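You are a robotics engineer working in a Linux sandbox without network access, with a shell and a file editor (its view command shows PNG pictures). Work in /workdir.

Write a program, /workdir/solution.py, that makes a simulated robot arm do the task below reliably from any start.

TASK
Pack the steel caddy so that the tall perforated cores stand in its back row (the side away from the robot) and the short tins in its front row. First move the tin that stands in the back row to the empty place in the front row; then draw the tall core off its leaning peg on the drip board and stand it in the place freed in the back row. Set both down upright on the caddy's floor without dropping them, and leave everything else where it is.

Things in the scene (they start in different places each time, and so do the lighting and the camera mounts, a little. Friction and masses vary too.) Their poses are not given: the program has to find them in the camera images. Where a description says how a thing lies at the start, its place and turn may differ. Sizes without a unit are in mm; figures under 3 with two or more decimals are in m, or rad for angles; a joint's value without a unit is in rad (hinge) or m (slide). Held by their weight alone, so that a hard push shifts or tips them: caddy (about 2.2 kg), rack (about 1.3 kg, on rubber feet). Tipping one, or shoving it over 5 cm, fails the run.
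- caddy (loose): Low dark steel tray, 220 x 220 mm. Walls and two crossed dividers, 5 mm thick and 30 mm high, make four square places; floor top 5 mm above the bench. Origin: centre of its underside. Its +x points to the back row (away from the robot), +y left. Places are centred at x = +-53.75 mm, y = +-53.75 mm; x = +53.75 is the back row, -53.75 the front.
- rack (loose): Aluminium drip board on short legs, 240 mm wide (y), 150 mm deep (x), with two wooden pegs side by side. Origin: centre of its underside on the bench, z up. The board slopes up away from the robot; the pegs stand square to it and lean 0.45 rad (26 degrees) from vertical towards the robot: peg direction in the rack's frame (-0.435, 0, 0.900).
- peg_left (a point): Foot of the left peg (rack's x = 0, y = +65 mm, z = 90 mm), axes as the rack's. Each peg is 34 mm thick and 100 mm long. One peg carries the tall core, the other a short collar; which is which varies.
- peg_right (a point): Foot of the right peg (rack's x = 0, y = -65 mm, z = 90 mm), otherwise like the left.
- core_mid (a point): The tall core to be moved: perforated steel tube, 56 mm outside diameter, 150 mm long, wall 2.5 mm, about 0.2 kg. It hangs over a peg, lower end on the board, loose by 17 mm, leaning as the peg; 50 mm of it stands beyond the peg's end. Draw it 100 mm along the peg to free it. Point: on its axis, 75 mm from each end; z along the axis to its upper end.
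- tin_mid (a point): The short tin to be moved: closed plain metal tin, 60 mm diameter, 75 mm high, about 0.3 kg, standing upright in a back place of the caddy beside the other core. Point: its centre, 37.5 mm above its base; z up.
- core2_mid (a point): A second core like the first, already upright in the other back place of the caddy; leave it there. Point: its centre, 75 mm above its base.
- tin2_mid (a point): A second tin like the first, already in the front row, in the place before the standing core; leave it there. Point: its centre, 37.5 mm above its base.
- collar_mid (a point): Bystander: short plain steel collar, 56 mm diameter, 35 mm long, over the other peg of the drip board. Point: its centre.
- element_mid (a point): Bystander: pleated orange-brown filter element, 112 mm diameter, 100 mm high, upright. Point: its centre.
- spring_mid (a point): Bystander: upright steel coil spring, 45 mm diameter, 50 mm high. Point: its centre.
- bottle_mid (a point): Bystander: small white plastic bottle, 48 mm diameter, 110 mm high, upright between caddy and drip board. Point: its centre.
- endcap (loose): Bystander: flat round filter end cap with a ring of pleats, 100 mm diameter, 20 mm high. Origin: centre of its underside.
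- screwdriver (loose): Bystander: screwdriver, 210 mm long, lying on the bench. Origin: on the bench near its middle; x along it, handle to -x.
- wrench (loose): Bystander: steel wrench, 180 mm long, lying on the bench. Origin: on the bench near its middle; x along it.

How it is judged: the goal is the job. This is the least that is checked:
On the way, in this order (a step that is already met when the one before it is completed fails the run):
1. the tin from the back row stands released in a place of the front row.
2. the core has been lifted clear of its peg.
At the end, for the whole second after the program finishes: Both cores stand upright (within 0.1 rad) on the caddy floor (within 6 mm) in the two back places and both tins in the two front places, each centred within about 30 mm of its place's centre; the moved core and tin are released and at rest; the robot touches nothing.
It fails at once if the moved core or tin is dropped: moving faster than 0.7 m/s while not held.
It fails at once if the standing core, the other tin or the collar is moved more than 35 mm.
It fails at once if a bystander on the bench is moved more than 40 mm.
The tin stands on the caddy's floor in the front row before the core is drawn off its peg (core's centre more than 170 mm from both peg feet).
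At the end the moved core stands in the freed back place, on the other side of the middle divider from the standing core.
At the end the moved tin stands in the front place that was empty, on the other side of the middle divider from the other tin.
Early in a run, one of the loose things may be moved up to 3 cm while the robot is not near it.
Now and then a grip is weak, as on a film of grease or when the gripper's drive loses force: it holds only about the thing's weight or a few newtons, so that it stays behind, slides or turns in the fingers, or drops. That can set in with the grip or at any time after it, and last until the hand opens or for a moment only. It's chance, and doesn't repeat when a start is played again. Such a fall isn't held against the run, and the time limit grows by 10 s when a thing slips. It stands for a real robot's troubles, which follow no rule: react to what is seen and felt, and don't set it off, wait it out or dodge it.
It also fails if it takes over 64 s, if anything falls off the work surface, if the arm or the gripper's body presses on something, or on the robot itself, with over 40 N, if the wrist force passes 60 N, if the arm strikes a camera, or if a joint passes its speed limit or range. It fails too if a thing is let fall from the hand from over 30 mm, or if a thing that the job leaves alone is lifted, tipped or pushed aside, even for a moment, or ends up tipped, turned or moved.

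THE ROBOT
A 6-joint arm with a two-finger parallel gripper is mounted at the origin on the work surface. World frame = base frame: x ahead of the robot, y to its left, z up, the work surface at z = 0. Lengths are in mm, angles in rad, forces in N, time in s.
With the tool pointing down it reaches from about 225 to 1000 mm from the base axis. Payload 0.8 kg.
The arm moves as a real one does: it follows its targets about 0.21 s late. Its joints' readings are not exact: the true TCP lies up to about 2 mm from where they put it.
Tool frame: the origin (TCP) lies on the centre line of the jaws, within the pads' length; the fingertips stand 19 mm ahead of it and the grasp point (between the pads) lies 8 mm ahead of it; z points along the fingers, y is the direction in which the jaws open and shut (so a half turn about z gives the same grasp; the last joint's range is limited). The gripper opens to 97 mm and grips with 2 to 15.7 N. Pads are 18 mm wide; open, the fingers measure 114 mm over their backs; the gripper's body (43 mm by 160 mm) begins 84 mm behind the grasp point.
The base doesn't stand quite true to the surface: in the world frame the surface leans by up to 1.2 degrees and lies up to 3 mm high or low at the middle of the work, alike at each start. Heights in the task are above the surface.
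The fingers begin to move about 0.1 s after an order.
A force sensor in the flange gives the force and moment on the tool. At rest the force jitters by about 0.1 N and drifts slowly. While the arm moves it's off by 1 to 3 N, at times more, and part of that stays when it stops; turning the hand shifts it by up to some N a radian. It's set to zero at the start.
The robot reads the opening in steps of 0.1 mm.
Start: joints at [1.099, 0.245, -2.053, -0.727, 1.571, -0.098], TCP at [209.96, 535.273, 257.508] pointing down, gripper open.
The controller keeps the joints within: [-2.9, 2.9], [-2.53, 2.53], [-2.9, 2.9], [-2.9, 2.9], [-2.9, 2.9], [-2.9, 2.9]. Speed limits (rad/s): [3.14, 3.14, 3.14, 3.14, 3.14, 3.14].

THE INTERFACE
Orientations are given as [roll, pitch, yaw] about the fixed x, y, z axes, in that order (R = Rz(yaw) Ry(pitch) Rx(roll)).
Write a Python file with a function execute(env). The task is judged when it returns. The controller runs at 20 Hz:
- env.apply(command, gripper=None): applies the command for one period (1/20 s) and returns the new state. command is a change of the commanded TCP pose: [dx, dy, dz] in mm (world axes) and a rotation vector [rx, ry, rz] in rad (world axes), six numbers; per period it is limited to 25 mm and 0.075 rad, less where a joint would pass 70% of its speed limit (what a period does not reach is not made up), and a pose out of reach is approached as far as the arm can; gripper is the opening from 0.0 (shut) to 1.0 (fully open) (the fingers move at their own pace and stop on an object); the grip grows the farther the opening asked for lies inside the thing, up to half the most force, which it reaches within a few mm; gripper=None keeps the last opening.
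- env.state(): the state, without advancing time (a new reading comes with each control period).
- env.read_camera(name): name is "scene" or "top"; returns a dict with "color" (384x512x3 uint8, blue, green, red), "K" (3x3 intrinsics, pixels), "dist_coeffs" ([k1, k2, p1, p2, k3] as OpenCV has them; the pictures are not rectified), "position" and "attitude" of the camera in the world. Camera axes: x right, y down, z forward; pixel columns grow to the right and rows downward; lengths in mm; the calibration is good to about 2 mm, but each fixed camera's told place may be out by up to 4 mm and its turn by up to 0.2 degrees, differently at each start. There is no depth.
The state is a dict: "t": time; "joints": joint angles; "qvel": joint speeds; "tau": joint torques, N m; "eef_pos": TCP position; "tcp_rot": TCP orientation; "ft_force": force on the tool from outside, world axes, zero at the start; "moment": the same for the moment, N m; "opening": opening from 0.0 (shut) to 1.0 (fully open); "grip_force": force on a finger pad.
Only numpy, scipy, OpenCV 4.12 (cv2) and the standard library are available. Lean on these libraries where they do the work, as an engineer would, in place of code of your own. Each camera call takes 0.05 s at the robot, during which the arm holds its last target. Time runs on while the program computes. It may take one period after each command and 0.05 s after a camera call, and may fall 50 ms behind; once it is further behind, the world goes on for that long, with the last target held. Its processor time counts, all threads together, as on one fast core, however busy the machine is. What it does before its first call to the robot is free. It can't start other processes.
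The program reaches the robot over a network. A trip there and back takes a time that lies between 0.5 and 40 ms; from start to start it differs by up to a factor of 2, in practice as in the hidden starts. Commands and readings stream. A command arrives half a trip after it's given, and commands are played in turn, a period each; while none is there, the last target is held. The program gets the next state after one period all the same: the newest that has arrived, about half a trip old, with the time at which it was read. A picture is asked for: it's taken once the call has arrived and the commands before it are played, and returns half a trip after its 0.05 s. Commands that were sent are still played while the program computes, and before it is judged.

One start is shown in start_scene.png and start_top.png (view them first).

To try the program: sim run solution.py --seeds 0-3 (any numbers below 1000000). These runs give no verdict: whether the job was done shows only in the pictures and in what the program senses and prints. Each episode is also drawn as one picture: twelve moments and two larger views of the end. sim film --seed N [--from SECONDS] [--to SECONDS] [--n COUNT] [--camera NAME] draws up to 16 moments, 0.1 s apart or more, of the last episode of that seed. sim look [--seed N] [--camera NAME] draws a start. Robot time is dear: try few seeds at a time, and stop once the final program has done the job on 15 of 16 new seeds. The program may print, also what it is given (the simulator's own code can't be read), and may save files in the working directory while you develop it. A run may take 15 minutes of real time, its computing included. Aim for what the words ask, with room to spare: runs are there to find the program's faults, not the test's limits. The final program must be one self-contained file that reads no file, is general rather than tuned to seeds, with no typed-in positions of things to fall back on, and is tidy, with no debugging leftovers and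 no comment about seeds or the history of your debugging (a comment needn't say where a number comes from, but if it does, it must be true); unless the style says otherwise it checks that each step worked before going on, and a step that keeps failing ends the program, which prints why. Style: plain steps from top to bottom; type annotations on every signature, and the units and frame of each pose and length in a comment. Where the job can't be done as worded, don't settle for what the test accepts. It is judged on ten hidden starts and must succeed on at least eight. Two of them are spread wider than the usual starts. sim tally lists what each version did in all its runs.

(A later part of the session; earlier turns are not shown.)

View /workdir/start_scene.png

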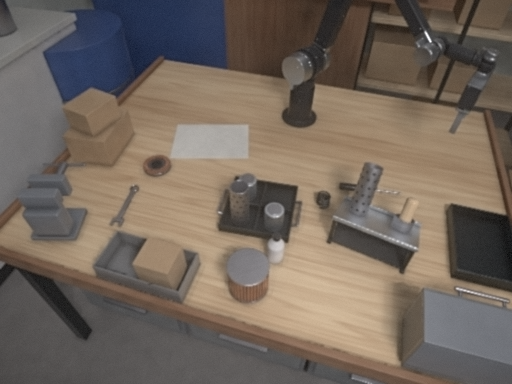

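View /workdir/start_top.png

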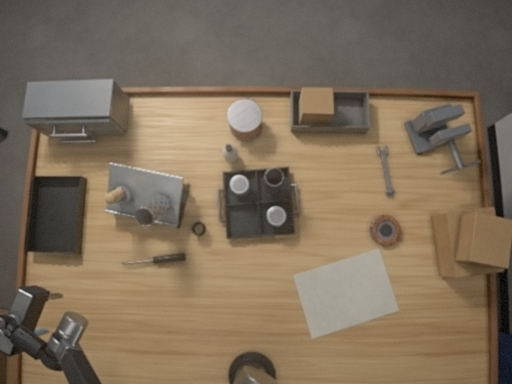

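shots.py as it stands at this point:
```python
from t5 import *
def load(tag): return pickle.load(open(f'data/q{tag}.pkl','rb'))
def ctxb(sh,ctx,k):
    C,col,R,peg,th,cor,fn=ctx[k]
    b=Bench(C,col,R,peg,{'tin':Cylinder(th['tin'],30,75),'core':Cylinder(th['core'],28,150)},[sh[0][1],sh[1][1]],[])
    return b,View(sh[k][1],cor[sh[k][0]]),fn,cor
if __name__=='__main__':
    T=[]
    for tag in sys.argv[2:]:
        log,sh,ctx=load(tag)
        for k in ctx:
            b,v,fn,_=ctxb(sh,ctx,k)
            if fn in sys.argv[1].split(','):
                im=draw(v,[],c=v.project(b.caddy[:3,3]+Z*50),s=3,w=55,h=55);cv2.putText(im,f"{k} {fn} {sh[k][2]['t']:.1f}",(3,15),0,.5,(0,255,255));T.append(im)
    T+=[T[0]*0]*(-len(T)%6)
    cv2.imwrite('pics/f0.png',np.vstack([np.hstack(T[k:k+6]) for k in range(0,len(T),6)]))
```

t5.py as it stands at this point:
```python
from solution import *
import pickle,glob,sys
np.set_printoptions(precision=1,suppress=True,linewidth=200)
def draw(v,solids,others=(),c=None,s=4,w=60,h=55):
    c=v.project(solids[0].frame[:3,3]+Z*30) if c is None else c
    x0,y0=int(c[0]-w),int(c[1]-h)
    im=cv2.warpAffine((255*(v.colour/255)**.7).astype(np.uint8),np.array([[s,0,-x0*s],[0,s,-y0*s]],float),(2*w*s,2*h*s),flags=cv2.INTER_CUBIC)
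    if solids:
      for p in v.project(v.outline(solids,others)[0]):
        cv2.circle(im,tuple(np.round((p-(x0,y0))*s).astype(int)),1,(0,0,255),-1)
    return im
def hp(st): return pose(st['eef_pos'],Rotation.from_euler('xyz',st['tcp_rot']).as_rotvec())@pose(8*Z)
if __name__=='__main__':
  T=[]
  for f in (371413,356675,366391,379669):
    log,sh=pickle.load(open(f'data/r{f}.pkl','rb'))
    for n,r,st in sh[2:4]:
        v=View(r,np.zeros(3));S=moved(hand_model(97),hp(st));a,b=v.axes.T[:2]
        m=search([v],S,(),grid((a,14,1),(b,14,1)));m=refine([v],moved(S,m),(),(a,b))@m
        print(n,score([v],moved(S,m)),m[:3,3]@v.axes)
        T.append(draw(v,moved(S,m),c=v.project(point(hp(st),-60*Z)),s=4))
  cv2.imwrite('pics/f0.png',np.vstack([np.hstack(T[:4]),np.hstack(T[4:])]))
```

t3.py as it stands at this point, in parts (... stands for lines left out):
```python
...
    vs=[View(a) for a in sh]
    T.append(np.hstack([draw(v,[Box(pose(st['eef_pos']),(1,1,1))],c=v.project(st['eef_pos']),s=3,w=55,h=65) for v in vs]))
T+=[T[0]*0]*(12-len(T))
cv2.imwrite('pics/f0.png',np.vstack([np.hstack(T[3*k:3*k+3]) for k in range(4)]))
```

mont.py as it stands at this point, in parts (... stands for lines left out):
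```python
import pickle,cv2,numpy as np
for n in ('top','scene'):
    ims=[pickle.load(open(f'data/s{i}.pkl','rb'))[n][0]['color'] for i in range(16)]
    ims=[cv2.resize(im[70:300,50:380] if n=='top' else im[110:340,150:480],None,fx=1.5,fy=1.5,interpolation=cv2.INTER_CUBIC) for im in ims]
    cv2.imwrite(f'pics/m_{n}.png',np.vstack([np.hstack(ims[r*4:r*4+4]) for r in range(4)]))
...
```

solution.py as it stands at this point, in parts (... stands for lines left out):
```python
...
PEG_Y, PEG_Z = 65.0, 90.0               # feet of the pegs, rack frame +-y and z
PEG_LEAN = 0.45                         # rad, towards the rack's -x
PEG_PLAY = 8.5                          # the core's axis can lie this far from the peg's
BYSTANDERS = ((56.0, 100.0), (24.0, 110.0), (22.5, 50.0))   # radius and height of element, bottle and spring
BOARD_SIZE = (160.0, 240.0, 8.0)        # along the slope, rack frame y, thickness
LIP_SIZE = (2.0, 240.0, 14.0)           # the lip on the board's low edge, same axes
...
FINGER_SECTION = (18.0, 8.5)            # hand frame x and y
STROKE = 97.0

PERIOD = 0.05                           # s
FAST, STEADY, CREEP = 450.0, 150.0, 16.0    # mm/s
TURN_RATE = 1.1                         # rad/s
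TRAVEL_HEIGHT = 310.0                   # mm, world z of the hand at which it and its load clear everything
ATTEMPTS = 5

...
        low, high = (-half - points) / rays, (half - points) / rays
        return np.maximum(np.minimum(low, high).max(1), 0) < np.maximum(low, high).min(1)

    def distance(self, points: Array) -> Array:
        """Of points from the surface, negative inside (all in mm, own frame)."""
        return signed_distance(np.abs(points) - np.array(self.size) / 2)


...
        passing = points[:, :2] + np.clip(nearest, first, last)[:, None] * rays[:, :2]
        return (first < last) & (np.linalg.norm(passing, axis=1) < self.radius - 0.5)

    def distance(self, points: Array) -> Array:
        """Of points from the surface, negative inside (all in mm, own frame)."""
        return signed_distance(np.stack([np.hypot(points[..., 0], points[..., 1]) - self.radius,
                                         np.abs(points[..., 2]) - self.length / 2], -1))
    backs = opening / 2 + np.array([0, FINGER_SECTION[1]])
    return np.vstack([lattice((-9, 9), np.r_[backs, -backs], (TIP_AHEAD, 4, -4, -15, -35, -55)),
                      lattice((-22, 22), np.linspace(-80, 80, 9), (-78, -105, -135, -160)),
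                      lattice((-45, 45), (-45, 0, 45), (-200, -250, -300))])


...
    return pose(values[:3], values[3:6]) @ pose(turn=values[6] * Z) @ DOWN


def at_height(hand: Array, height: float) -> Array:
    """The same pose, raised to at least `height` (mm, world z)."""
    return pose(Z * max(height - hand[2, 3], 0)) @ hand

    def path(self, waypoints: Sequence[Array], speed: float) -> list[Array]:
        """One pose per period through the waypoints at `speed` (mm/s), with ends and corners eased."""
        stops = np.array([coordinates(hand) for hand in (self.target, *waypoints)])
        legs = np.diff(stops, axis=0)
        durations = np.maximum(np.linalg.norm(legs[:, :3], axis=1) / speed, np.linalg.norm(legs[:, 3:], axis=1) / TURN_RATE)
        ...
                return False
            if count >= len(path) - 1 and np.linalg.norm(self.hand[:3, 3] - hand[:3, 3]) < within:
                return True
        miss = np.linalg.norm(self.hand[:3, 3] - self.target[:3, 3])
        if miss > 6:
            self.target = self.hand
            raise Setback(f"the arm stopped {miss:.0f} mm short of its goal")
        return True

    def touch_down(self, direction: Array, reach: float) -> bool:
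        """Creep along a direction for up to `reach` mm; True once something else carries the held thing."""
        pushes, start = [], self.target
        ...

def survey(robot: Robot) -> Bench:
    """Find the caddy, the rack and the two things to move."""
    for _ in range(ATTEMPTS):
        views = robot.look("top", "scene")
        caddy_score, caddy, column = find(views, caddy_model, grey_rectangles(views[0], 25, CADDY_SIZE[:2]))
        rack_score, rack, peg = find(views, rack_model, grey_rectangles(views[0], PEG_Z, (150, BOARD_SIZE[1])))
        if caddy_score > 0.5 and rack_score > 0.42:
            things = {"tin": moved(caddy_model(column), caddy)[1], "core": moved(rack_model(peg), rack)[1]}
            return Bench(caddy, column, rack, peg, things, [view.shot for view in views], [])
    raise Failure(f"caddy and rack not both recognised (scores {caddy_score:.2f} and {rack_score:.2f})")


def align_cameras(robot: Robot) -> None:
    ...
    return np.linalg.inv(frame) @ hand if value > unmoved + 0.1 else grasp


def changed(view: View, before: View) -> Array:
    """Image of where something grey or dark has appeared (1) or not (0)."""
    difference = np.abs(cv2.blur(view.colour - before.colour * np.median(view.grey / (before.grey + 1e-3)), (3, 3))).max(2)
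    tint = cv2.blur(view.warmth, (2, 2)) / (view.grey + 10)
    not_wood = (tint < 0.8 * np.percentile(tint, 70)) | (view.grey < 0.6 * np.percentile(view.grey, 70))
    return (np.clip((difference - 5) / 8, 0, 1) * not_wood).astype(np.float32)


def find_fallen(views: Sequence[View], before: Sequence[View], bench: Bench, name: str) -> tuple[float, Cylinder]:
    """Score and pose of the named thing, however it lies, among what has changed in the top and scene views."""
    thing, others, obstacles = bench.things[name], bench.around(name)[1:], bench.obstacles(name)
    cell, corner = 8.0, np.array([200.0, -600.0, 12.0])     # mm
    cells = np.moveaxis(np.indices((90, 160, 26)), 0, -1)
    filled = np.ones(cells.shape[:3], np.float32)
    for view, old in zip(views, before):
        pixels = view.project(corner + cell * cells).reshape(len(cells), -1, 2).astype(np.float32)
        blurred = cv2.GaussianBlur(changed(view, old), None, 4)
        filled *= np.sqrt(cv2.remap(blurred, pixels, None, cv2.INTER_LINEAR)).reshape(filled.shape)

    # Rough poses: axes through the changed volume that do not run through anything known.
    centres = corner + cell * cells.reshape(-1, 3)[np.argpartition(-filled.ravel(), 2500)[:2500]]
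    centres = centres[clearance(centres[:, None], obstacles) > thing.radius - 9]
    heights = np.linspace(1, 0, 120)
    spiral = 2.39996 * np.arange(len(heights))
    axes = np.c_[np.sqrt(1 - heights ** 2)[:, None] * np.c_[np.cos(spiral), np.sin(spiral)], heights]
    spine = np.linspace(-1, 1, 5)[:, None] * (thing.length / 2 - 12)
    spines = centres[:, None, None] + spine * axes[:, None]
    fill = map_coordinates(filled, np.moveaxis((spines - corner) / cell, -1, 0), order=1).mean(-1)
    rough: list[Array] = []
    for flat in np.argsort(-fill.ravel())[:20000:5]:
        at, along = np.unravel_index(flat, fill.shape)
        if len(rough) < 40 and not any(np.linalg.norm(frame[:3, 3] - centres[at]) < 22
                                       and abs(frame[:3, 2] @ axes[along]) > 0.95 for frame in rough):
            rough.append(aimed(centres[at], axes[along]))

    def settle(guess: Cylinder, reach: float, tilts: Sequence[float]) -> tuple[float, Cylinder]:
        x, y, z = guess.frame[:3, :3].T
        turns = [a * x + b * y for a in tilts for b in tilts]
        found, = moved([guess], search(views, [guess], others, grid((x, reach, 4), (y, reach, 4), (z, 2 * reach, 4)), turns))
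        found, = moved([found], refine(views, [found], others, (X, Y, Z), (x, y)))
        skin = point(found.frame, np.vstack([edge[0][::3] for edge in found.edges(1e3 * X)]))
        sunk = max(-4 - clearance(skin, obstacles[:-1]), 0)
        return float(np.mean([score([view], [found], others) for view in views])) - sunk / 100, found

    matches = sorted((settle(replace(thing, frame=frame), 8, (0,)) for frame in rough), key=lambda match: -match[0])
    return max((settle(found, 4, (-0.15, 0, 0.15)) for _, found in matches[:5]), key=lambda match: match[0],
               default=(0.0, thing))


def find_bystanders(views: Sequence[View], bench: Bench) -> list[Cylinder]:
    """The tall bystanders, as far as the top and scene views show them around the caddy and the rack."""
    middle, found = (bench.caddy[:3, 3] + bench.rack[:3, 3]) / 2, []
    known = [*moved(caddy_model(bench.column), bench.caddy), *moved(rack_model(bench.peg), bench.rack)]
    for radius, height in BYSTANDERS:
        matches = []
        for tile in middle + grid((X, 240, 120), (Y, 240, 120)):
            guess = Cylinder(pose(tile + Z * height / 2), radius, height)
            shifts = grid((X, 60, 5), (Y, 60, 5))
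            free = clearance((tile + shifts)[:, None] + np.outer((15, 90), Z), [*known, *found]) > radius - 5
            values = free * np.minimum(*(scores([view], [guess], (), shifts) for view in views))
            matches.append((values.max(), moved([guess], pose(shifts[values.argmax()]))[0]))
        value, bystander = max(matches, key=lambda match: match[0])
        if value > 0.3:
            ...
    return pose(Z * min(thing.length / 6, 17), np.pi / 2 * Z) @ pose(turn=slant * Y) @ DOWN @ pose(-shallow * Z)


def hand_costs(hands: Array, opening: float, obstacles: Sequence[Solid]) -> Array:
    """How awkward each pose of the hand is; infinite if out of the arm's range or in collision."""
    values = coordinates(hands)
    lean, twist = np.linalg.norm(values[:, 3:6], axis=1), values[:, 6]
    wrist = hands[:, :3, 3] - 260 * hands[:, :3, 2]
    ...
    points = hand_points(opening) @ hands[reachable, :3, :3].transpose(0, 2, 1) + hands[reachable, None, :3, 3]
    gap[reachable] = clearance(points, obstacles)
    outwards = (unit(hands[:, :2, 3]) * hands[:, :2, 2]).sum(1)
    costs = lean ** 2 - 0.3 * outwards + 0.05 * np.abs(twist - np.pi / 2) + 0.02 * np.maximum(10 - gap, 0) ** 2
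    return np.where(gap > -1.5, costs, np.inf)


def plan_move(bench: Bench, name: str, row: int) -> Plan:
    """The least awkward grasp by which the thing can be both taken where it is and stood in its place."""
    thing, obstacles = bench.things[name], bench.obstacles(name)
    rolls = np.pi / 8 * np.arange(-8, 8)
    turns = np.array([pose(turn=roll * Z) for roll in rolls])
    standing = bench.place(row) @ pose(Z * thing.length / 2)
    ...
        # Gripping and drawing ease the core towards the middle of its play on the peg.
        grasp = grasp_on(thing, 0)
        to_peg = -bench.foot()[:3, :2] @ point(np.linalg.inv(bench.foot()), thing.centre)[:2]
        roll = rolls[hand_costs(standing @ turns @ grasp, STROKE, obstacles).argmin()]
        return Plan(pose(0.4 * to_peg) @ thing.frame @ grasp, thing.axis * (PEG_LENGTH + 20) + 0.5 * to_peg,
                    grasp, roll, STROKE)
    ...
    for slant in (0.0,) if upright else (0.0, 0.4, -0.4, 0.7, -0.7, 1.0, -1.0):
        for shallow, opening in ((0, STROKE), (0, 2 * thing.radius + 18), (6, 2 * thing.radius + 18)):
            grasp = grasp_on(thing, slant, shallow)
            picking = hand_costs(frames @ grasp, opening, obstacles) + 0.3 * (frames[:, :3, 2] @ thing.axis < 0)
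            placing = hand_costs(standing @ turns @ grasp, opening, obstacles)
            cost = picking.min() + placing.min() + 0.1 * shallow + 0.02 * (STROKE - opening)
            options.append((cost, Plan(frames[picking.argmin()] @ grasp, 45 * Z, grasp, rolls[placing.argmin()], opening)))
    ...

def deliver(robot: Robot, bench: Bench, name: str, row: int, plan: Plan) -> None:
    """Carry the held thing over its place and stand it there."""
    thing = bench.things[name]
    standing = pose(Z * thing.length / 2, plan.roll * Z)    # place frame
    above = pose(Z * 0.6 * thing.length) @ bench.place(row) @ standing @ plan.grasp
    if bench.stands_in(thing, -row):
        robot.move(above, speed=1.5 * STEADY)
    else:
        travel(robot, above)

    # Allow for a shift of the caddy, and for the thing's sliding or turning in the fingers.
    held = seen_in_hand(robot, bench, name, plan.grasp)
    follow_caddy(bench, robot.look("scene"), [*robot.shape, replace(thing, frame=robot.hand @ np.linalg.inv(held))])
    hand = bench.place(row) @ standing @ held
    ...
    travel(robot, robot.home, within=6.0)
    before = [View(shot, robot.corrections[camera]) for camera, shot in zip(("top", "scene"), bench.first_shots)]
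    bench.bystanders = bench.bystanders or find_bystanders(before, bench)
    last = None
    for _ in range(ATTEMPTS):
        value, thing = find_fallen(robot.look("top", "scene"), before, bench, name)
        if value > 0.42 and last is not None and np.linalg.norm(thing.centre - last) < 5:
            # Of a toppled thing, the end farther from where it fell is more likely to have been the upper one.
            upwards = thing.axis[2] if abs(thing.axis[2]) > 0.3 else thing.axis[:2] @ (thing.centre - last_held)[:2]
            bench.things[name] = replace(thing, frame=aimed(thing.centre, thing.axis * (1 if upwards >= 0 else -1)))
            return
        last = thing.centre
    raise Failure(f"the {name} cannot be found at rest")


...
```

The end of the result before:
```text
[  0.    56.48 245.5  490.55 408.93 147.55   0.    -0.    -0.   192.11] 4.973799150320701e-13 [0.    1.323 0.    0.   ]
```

```bash
cd /workdir; python3 - <<'E'
s=open('solution.py').read()
def rep(a,b,c=1):
    global s
    assert a in s,a
    s=s.replace(a,b,c)
def between(a,b,new):
    global s
    i=s.index(a);j=s.index(b,i);s=s[:i]+new+s[j:]
rep('''PERIOD = 0.05''','''# The arm's links, in mm, fitted to its joint and TCP readings.
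SHOULDER_HEIGHT, SIDE_OFFSET = 245.5, 56.48
UPPER_ARM, FOREARM, WRIST_LINK = 490.55, 408.93, 147.55
WRIST_BEHIND = 200.11                   # the crossing of the last two axes, behind the grasp point
JOINT_LOW = np.array([-2.7, -2.3, -2.7, -2.65, 0.5, -2.75])     # rad, the range used in planning
JOINT_HIGH = np.array([2.7, 2.3, -0.4, 1.0, 2.65, 2.75])

PERIOD = 0.05''')
rep('''TURN_RATE = 1.1                         # rad/s
''','''TURN_RATE, JOINT_RATE = 1.2, 1.8        # rad/s
''')
rep('''BYSTANDERS = ((56.0, 100.0), (24.0, 110.0), (22.5, 50.0))   # radius and height of element, bottle and spring''',
'''# Element, bottle and spring: radius, height of the straight part and whole height.
BYSTANDERS = ((56.0, 100.0, 100.0), (24.0, 80.0, 110.0), (22.5, 50.0, 50.0))''')
rep("lattice((-45, 45), (-45, 0, 45), (-200, -250, -300))","lattice((-30, 30), (-30, 30), (-200, -240))")
rep('''def at_height(''','''def between(start: Array, end: Array) -> Array:
    """Coordinates of the hand at even steps from one pose to another, both included."""
    return np.linspace(coordinates(start), coordinates(end), 13)


def joint_angles(hands: Array) -> tuple[Array, Array]:
    """For an array of hand poses, the joint angles (rad, elbow up) and the middle of the fourth joint (mm)."""
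    wrist = hands[:, :3, 3] - WRIST_BEHIND * hands[:, :3, 2]
    reach = np.sqrt(np.maximum(wrist[:, 0] ** 2 + wrist[:, 1] ** 2 - SIDE_OFFSET ** 2, 1))
    base = np.arctan2(wrist[:, 1], wrist[:, 0]) - np.arctan2(SIDE_OFFSET, reach)
    heading = Rotation.from_rotvec(np.outer(base, Z))
    pitch, roll, spin = (heading.inv() * Rotation.from_matrix((hands @ DOWN)[:, :3, :3])).as_euler("YXZ").T
    out, up = reach - WRIST_LINK * np.cos(pitch), wrist[:, 2] + WRIST_LINK * np.sin(pitch) - SHOULDER_HEIGHT
    bend = np.arccos(np.clip((out ** 2 + up ** 2 - UPPER_ARM ** 2 - FOREARM ** 2) / (2 * UPPER_ARM * FOREARM), -1, 1))
    shoulder = np.arctan2(out, up) - np.arctan2(FOREARM * np.sin(bend), UPPER_ARM + FOREARM * np.cos(bend))
    angles = np.c_[base, shoulder, -bend, pitch + np.pi / 2 - shoulder - bend, roll + np.pi / 2, -spin]
    return angles, heading.apply(np.c_[out, 0 * out, up + SHOULDER_HEIGHT])


def at_height(''')
between("        stops = np.array([coordinates","        times = ","""        ends = (self.target, *waypoints)
        stops = np.vstack([between(start, end) for start, end in zip(ends, ends[1:])])
        legs = np.diff(stops, axis=0)
        turns = np.diff(joint_angles(np.array([hand_pose(values) for values in stops]))[0], axis=0)
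        durations = np.max([np.linalg.norm(legs[:, :3], axis=1) / speed, np.linalg.norm(legs[:, 3:], axis=1) / TURN_RATE,
                            np.abs(turns).max(1) / JOINT_RATE], 0)
""")
between("        miss = np.linalg.norm(self.hand","    def touch_down",'''        miss = np.linalg.norm(self.hand[:3, 3] - self.target[:3, 3])
        if miss > 5:
            self.target = self.hand
            raise Setback(f"the arm stopped {miss:.0f} mm short of its goal")
        return True

''')
rep('''    def distance(self, points: Array) -> Array:
        """Of points from the surface, negative inside (all in mm, own frame)."""
        return signed_distance(np.stack''','''    def skin(self) -> Array:
        """Points all over the curved surface (mm, own frame)."""
        angles, heights = np.meshgrid(np.arange(16) * np.pi / 8, np.linspace(-0.5, 0.5, int(self.length / 10)))
        return np.c_[self.radius * np.cos(angles.ravel()), self.radius * np.sin(angles.ravel()), self.length * heights.ravel()]

    def distance(self, points: Array) -> Array:
        """Of points from the surface, negative inside (all in mm, own frame)."""
        return signed_distance(np.stack''')
between("def changed(","def find_bystanders",'''def changed(view: View, before: View) -> Array:
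    """Image of where something grey has appeared (1) or not (0); what is as dark as the caddy counts half."""
    exposure = np.median(view.grey / (before.grey + 1e-3))
    difference = np.abs(cv2.blur(view.colour - exposure * before.colour, (3, 3))).max(2)
    tint = cv2.blur(view.warmth, (2, 2)) / (view.grey + 10)
    dark = view.grey < 0.5 * np.percentile(view.grey, 70)
    not_wood = np.where(dark, 0.5, tint < 0.8 * np.percentile(tint, 70))
    return (np.clip((difference - 5) / 8, 0, 1) * not_wood).astype(np.float32)


def find_fallen(views: Sequence[View], before: Sequence[View], bench: Bench, name: str) -> tuple[float, Cylinder]:
    """Merit and pose of the named thing, however it lies, among what has changed in the top and scene views."""
    thing, others, obstacles = bench.things[name], bench.around(name)[1:], bench.obstacles(name)[:-1]
    masks = [changed(view, old) for view, old in zip(views, before)]

    # The volume that both cameras see as changed.
    cell, corner = 8.0, np.array([200.0, -600.0, 12.0])     # mm
    cells = corner + cell * np.moveaxis(np.indices((90, 160, 26)), 0, -1)
    filled = np.ones(cells.shape[:3], np.float32)
    for view, mask in zip(views, masks):
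        pixels = view.project(cells).reshape(len(cells), -1, 2).astype(np.float32)
        filled *= np.sqrt(cv2.remap(cv2.GaussianBlur(mask, None, 4), pixels, None, cv2.INTER_LINEAR)).reshape(filled.shape)
    centres = cells[filled > 0.3]
    centres = centres[clearance(centres[:, None], obstacles) > thing.radius - 9]
    centres = centres[np.argsort(-map_coordinates(filled, (centres - corner).T / cell, order=0))[:1200]]

    def improved(guess: Cylinder, reach: float, tilts: Sequence[float]) -> Cylinder:
        x, y, z = guess.frame[:3, :3].T
        shifts = grid((x, reach, 4), (y, reach, 4), (z, reach * thing.length / TIN_LENGTH, 4))
        return moved([guess], search(views, [guess], others, shifts, [a * x + b * y for a in tilts for b in tilts]))[0]

    def polished(guess: Cylinder) -> Cylinder:
        return moved([guess], refine(views, [guess], others, (X, Y, Z), guess.frame[:3, :2].T))[0]

    def merit(guess: Cylinder) -> float:
        """High if its outline is seen, its inside has changed, and it neither floats nor cuts into anything."""
        skin, inside = point(guess.frame, guess.skin()), point(guess.frame, 0.8 * guess.skin()[::3])
        seen = np.mean([score([view], [guess], others) + 0.3 * map_coordinates(mask, view.project(inside).T[::-1], order=0).mean()
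                        for view, mask in zip(views, masks)])
        return float(seen - max(abs(clearance(skin, obstacles)) - 4, 0) / 100)

    # For each direction of the axis, the two best centres that lie apart; then the best of these are fitted closely.
    rough = []
    for index, rise in enumerate(np.linspace(1, 0, 100)):
        axis = np.r_[np.sqrt(1 - rise ** 2) * np.array([np.cos(2.4 * index), np.sin(2.4 * index)]), rise]
        spines = centres[:, None] + np.outer(np.linspace(-1, 1, 5) * (thing.length / 2 - 12), axis)
        fill = map_coordinates(filled, np.moveaxis(spines - corner, -1, 0) / cell, order=1).mean(-1)
        for _ in range(2):
            if fill.max(initial=0) > 0.3:
                centre = centres[fill.argmax()]
                rough.append(improved(replace(thing, frame=aimed(centre, axis)), 8, (0,)))
                fill[np.linalg.norm(centres - centre, axis=1) < 45] = 0
    close = [polished(guess) for guess in sorted(rough, key=merit, reverse=True)[:14]]
    close += [polished(improved(guess, 4, (-0.15, 0, 0.15))) for guess in sorted(close, key=merit, reverse=True)[:3]]
    return max(((merit(guess), guess) for guess in close), key=lambda match: match[0], default=(0.0, thing))


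''')
rep("for radius, height in BYSTANDERS:","for radius, height, whole in BYSTANDERS:")
rep("matches.append((values.max(), moved([guess], pose(shifts[values.argmax()]))[0]))","matches.append((values.max(), Cylinder(pose(tile + shifts[values.argmax()] + Z * whole / 2), radius, whole)))")
between("def hand_costs(","def plan_move",'''def gaps(hands: Array, points: Array, obstacles: Sequence[Solid]) -> Array:
    """For each hand pose, the room (mm) left by points of the hand frame and by the fourth joint's housing."""
    placed = points @ hands[:, :3, :3].transpose(0, 2, 1) + hands[:, None, :3, 3]
    return np.minimum(clearance(placed, obstacles), clearance(joint_angles(hands)[1][:, None], obstacles) - 90)


def hand_costs(hands: Array, opening: float, obstacles: Sequence[Solid]) -> Array:
    """How awkward each pose of the hand is; infinite if it or the way there is out of range, or if it collides."""
    values = coordinates(hands)
    lean, twist = np.linalg.norm(values[:, 3:6], axis=1), values[:, 6]
    usable = (lean < 1.15) & (np.abs(twist) < 2.8)
    for shift in (pose(), pose(240 * Z)):
        for stand_off in (pose(), pose(-90 * Z)):
            angles = joint_angles(shift @ hands[usable] @ stand_off)[0] if usable.any() else np.zeros((0, 6))
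            usable[usable] = ((angles > JOINT_LOW) & (angles < JOINT_HIGH)).all(1)
    gap = np.full(len(hands), -np.inf)
    if usable.any():
        gap[usable] = gaps(hands[usable], hand_points(opening), obstacles)
    costs = lean ** 2 + 0.05 * np.abs(twist - np.pi / 2) + 0.02 * np.maximum(10 - gap, 0) ** 2
    return np.where(gap > -1.5, costs, np.inf)


def carrying_height(bench: Bench, name: str, plan: Plan, start: Array, goal: Array) -> float:
    """The least world z (mm) at which the hand can take the held thing from one pose to another with room to spare."""
    thing, obstacles = bench.things[name], bench.obstacles(name)
    points = np.vstack([hand_points(2 * thing.radius), point(np.linalg.inv(plan.grasp), thing.skin())])
    for height in np.arange(max(start[2, 3], goal[2, 3]), TRAVEL_HEIGHT, 20):
        hands = np.array([hand_pose(values) for values in between(at_height(start, height), at_height(goal, height))])
        if gaps(hands, points, obstacles).min() > thing.length / 5:
            return height
    return TRAVEL_HEIGHT


''')
rep("rolls = np.pi / 8 * np.arange(-8, 8)","rolls = np.pi / 12 * np.arange(-12, 12)")
rep("+ 0.05 * np.abs(twist - np.pi / 2) +","+ 0.05 * np.abs(twist - facing - np.pi / 2) +")
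rep('''def hand_costs(hands: Array, opening: float, obstacles: Sequence[Solid]) -> Array:
    """How awkward each pose of the hand is; infinite if it or the way there is out of range, or if it collides."""
''','''def hand_costs(hands: Array, opening: float, bench: Bench, name: str) -> Array:
    """How awkward each pose of the hand is; infinite if it or the way there is out of range, or if it collides."""
    facing = np.arctan2(bench.caddy[1, 0], bench.caddy[0, 0])
''')
rep("hand_points(opening), obstacles)\n    costs","hand_points(opening), bench.obstacles(name))\n    costs")
rep("STROKE, obstacles)","STROKE, bench, name)");rep("opening, obstacles)","opening, bench, name)",2)
rep('''    thing, obstacles = bench.things[name], bench.obstacles(name)
    rolls''','''    thing = bench.things[name]
    rolls''')
between("    if bench.stands_in(thing, -row):","\n    # Allow for a shift",'''    height = carrying_height(bench, name, plan, robot.target, above)
    robot.move(at_height(robot.target, height), at_height(above, height), above, speed=FAST if height > 150 else FAST / 2)
''')
between("    last = None\n","    raise Failure(f\"the {name} cannot be found",'''    for _ in range(ATTEMPTS):
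        value, thing = find_fallen(robot.look("top", "scene"), before, bench, name)
        _, later = seen_near(robot.look("top", "scene"), thing, bench.around(name)[1:], (X, Y), 16)
        if value > 0.6 and np.linalg.norm(later.centre - thing.centre) < 4:
            # Of a toppled thing, the end farther from where it fell is more likely to have been the upper one.
            upwards = thing.axis[2] if abs(thing.axis[2]) > 0.3 else thing.axis[:2] @ (thing.centre - last_held)[:2]
            bench.things[name] = replace(thing, frame=aimed(thing.centre, thing.axis * (1 if upwards >= 0 else -1)))
            return
''')
open('solution.py','w').write(s)
E
cat > t7.py <<'E'
from shots import *
import time
cv2.setNumThreads(1)
T=[]
for tag in sys.argv[1:]:
    log,sh,ctx=load(tag);last=None
    for k in ctx:
        b,v,fn,cor=ctxb(sh,ctx,k)
        if fn=='look_for' and sh[k][0]=='top' and (sh[k][2]['t']!=last or len(sys.argv)<4):
            last=sh[k][2]['t']
            name='core' if b.stands_in(b.things['tin'],-1) else 'tin'
            vs=[v,ctxb(sh,ctx,k+1)[1]];bf=[View(sh[i][1],cor[sh[i][0]]) for i in(0,1)]
            b.bystanders=find_bystanders(bf,b)
            t=time.time();val,th=find_fallen(vs,bf,b,name);t=time.time()-t
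            b.things[name]=th
            try: p=plan_move(b,name,1 if name=='core' else -1);pl=(coordinates(p.pick),coordinates(p.grasp),p.opening,gaps(p.pick[None],hand_points(p.opening),b.obstacles(name)))
            except Failure as e: pl=e
            print(tag,k,name,round(t,1),round(val,2),th.centre,th.axis*10,pl)
            T+=[draw(x,[th],c=x.project(th.centre),s=4,w=40,h=40) for x in vs]
T+=[T[0]*0]*(-len(T)%6)
cv2.imwrite('pics/f0.png',np.vstack([np.hstack(T[k:k+6]) for k in range(0,len(T),6)]))
E
cat > t8.py <<'E'
from t5 import *
class R:
    def look(s,*n): return [View(d[k][0],np.zeros(3)) for k in n]
T=[]
for i in range(16):
    d=pickle.load(open(f'data/s{i}.pkl','rb'));b=survey(R());vs=R().look('top','scene')
    by=find_bystanders(vs,b)
    print(i,[(x.radius,round(min(score([v],[replace(x,length=h,frame=pose(Z*(h-x.length)/2)@x.frame)]) for v in vs),2)) for x in by for r,h,_ in BYSTANDERS if r==x.radius])
    T.append(draw(vs[0],by,c=vs[0].project(np.array([600,100,50])),s=2,w=120,h=100))
cv2.imwrite('pics/f1.png',np.vstack([np.hstack(T[k:k+4]) for k in range(0,16,4)]))
log=pickle.load(open('data/q357376.pkl','rb'))[0]
print(np.abs(joint_angles(np.array([hp(l[0]) for l in log]))[0]-[l[0]['joints'] for l in log]).max())
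E
export OPENBLAS_NUM_THREADS=1; python3 t7.py 357376 365477 & python3 t8.py; wait
```

View /workdir/pics/f0.png

View /workdir/pics/f1.png

```text
0 [(56.0, 0.71), (24.0, 0.44), (22.5, 0.42)]
1 [(56.0, 0.41), (24.0, 0.46), (22.5, 0.61)]
2 [(56.0, 0.8), (24.0, 0.51), (22.5, 0.71)]
3 [(56.0, 0.75), (24.0, 0.44), (22.5, 0.56)]
4 [(56.0, 0.76), (24.0, 0.54), (22.5, 0.62)]
5 [(56.0, 0.72), (24.0, 0.49), (22.5, 0.54)]
6 [(56.0, 0.75), (24.0, 0.46), (22.5, 0.41)]
7 [(56.0, 0.75), (24.0, 0.49), (22.5, 0.71)]
8 [(56.0, 0.79), (24.0, 0.48), (22.5, 0.78)]
9 [(56.0, 0.77), (24.0, 0.47), (22.5, 0.44)]
10 [(56.0, 0.77), (24.0, 0.5), (22.5, 0.66)]
11 [(56.0, 0.81), (24.0, 0.52), (22.5, 0.79)]
12 [(56.0, 0.72), (24.0, 0.63), (22.5, 0.59)]
13 [(56.0, 0.77), (24.0, 0.5), (22.5, 0.67)]
14 [(56.0, 0.73), (24.0, 0.47), (22.5, 0.63)]
15 [(56.0, 0.72), (24.0, 0.49), (22.5, 0.73)]
3.1086244689504383e-15
357376 9 tin 3.4 1.06 [502.8 -24.2  37. ] [-7.1 -7.  -0.4] (array([493.9, -33. ,  36.5,   0.3,  -0.5,   0. ,   0.8]), array([ 0. ,  0. , 12.5, -1. , -0. ,  0. ,  1.6]), 78, array([6.]))
357376 11 tin 3.5 1.06 [502.7 -24.3  36.7] [-7.1 -7.  -0.4] (array([493.8, -33.1,  36.2,   0.3,  -0.5,  -0. ,   0.8]), array([ 0. ,  0. , 12.5, -1. , -0. ,  0. ,  1.6]), 78, array([5.8]))
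365477 9 tin 3.2 1.1 [ 503.3 -239.3   47.2] [-8.9  1.2  4.5] (array([ 492.2, -237.8,   52.8,   -0. ,   -0.4,    0. ,   -0.2]), array([ 0. ,  0. , 12.5, -0.7, -0. ,  0. ,  1.6]), 97.0, array([7.]))
365477 11 tin 3.0 1.09 [ 503.3 -239.5   46.9] [-8.8  1.1  4.6] (array([ 492.2, -238.1,   52.6,   -0. ,   -0.4,    0. ,   -0.2]), array([ 0. ,  0. , 12.5, -0.7, -0. ,  0. ,  1.6]), 97.0, array([6.7]))
365477 13 tin 3.6 1.1 [ 502.6 -240.6   44.5] [-9.4  0.7  3.2] (array([ 490.8, -239.7,   48.5,   -0.1,   -0.5,    0. ,   -0.1]), array([ 0. ,  0. , 12.5, -0.7, -0. ,  0. ,  1.6]), 97.0, array([5.2]))
365477 17 tin 3.0 1.1 [ 502.8 -240.9   45. ] [-9.4  0.8  3.2] (array([ 491. , -239.9,   49.1,   -0.1,   -0.5,    0. ,   -0.1]), array([ 0. ,  0. , 12.5, -0.7, -0. ,  0. ,  1.6]), 97.0, array([5.6]))
365477 19 tin 3.0 1.09 [ 503.  -240.9   44.7] [-9.4  0.8  3.3] (array([ 491.3, -239.9,   48.9,   -0.1,   -0.5,   -0. ,   -0.1]), array([ 0. ,  0. , 12.5, -0.7, -0. ,  0. ,  1.6]), 97.0, array([5.4]))
365477 21 tin 3.5 1.08 [ 503.4 -240.1   47.1] [-8.9  1.2  4.5] (array([ 492.4, -238.7,   52.8,   -0. ,   -0.4,    0. ,   -0.2]), array([ 0. ,  0. , 12.5, -0.7, -0. ,  0. ,  1.6]), 97.0, array([6.7]))
365477 23 tin 2.9 1.1 [ 502.6 -241.    44.6] [-9.4  0.8  3.2] (array([ 490.9, -239.9,   48.7,   -0.1,   -0.5,    0. ,   -0.1]), array([ 0. ,  0. , 12.5, -0.7, -0. ,  0. ,  1.6]), 97.0, array([5.1]))
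365477 25 tin 2.9 1.09 [ 502.9 -241.    44.4] [-9.5  0.9  3.1] (array([ 491. , -239.9,   48.3,   -0.2,   -0.5,    0. ,    0. ]), array([ 0. ,  0. , 12.5, -0.7, -0. ,  0. ,  1.6]), 78, array([8.8]))
```

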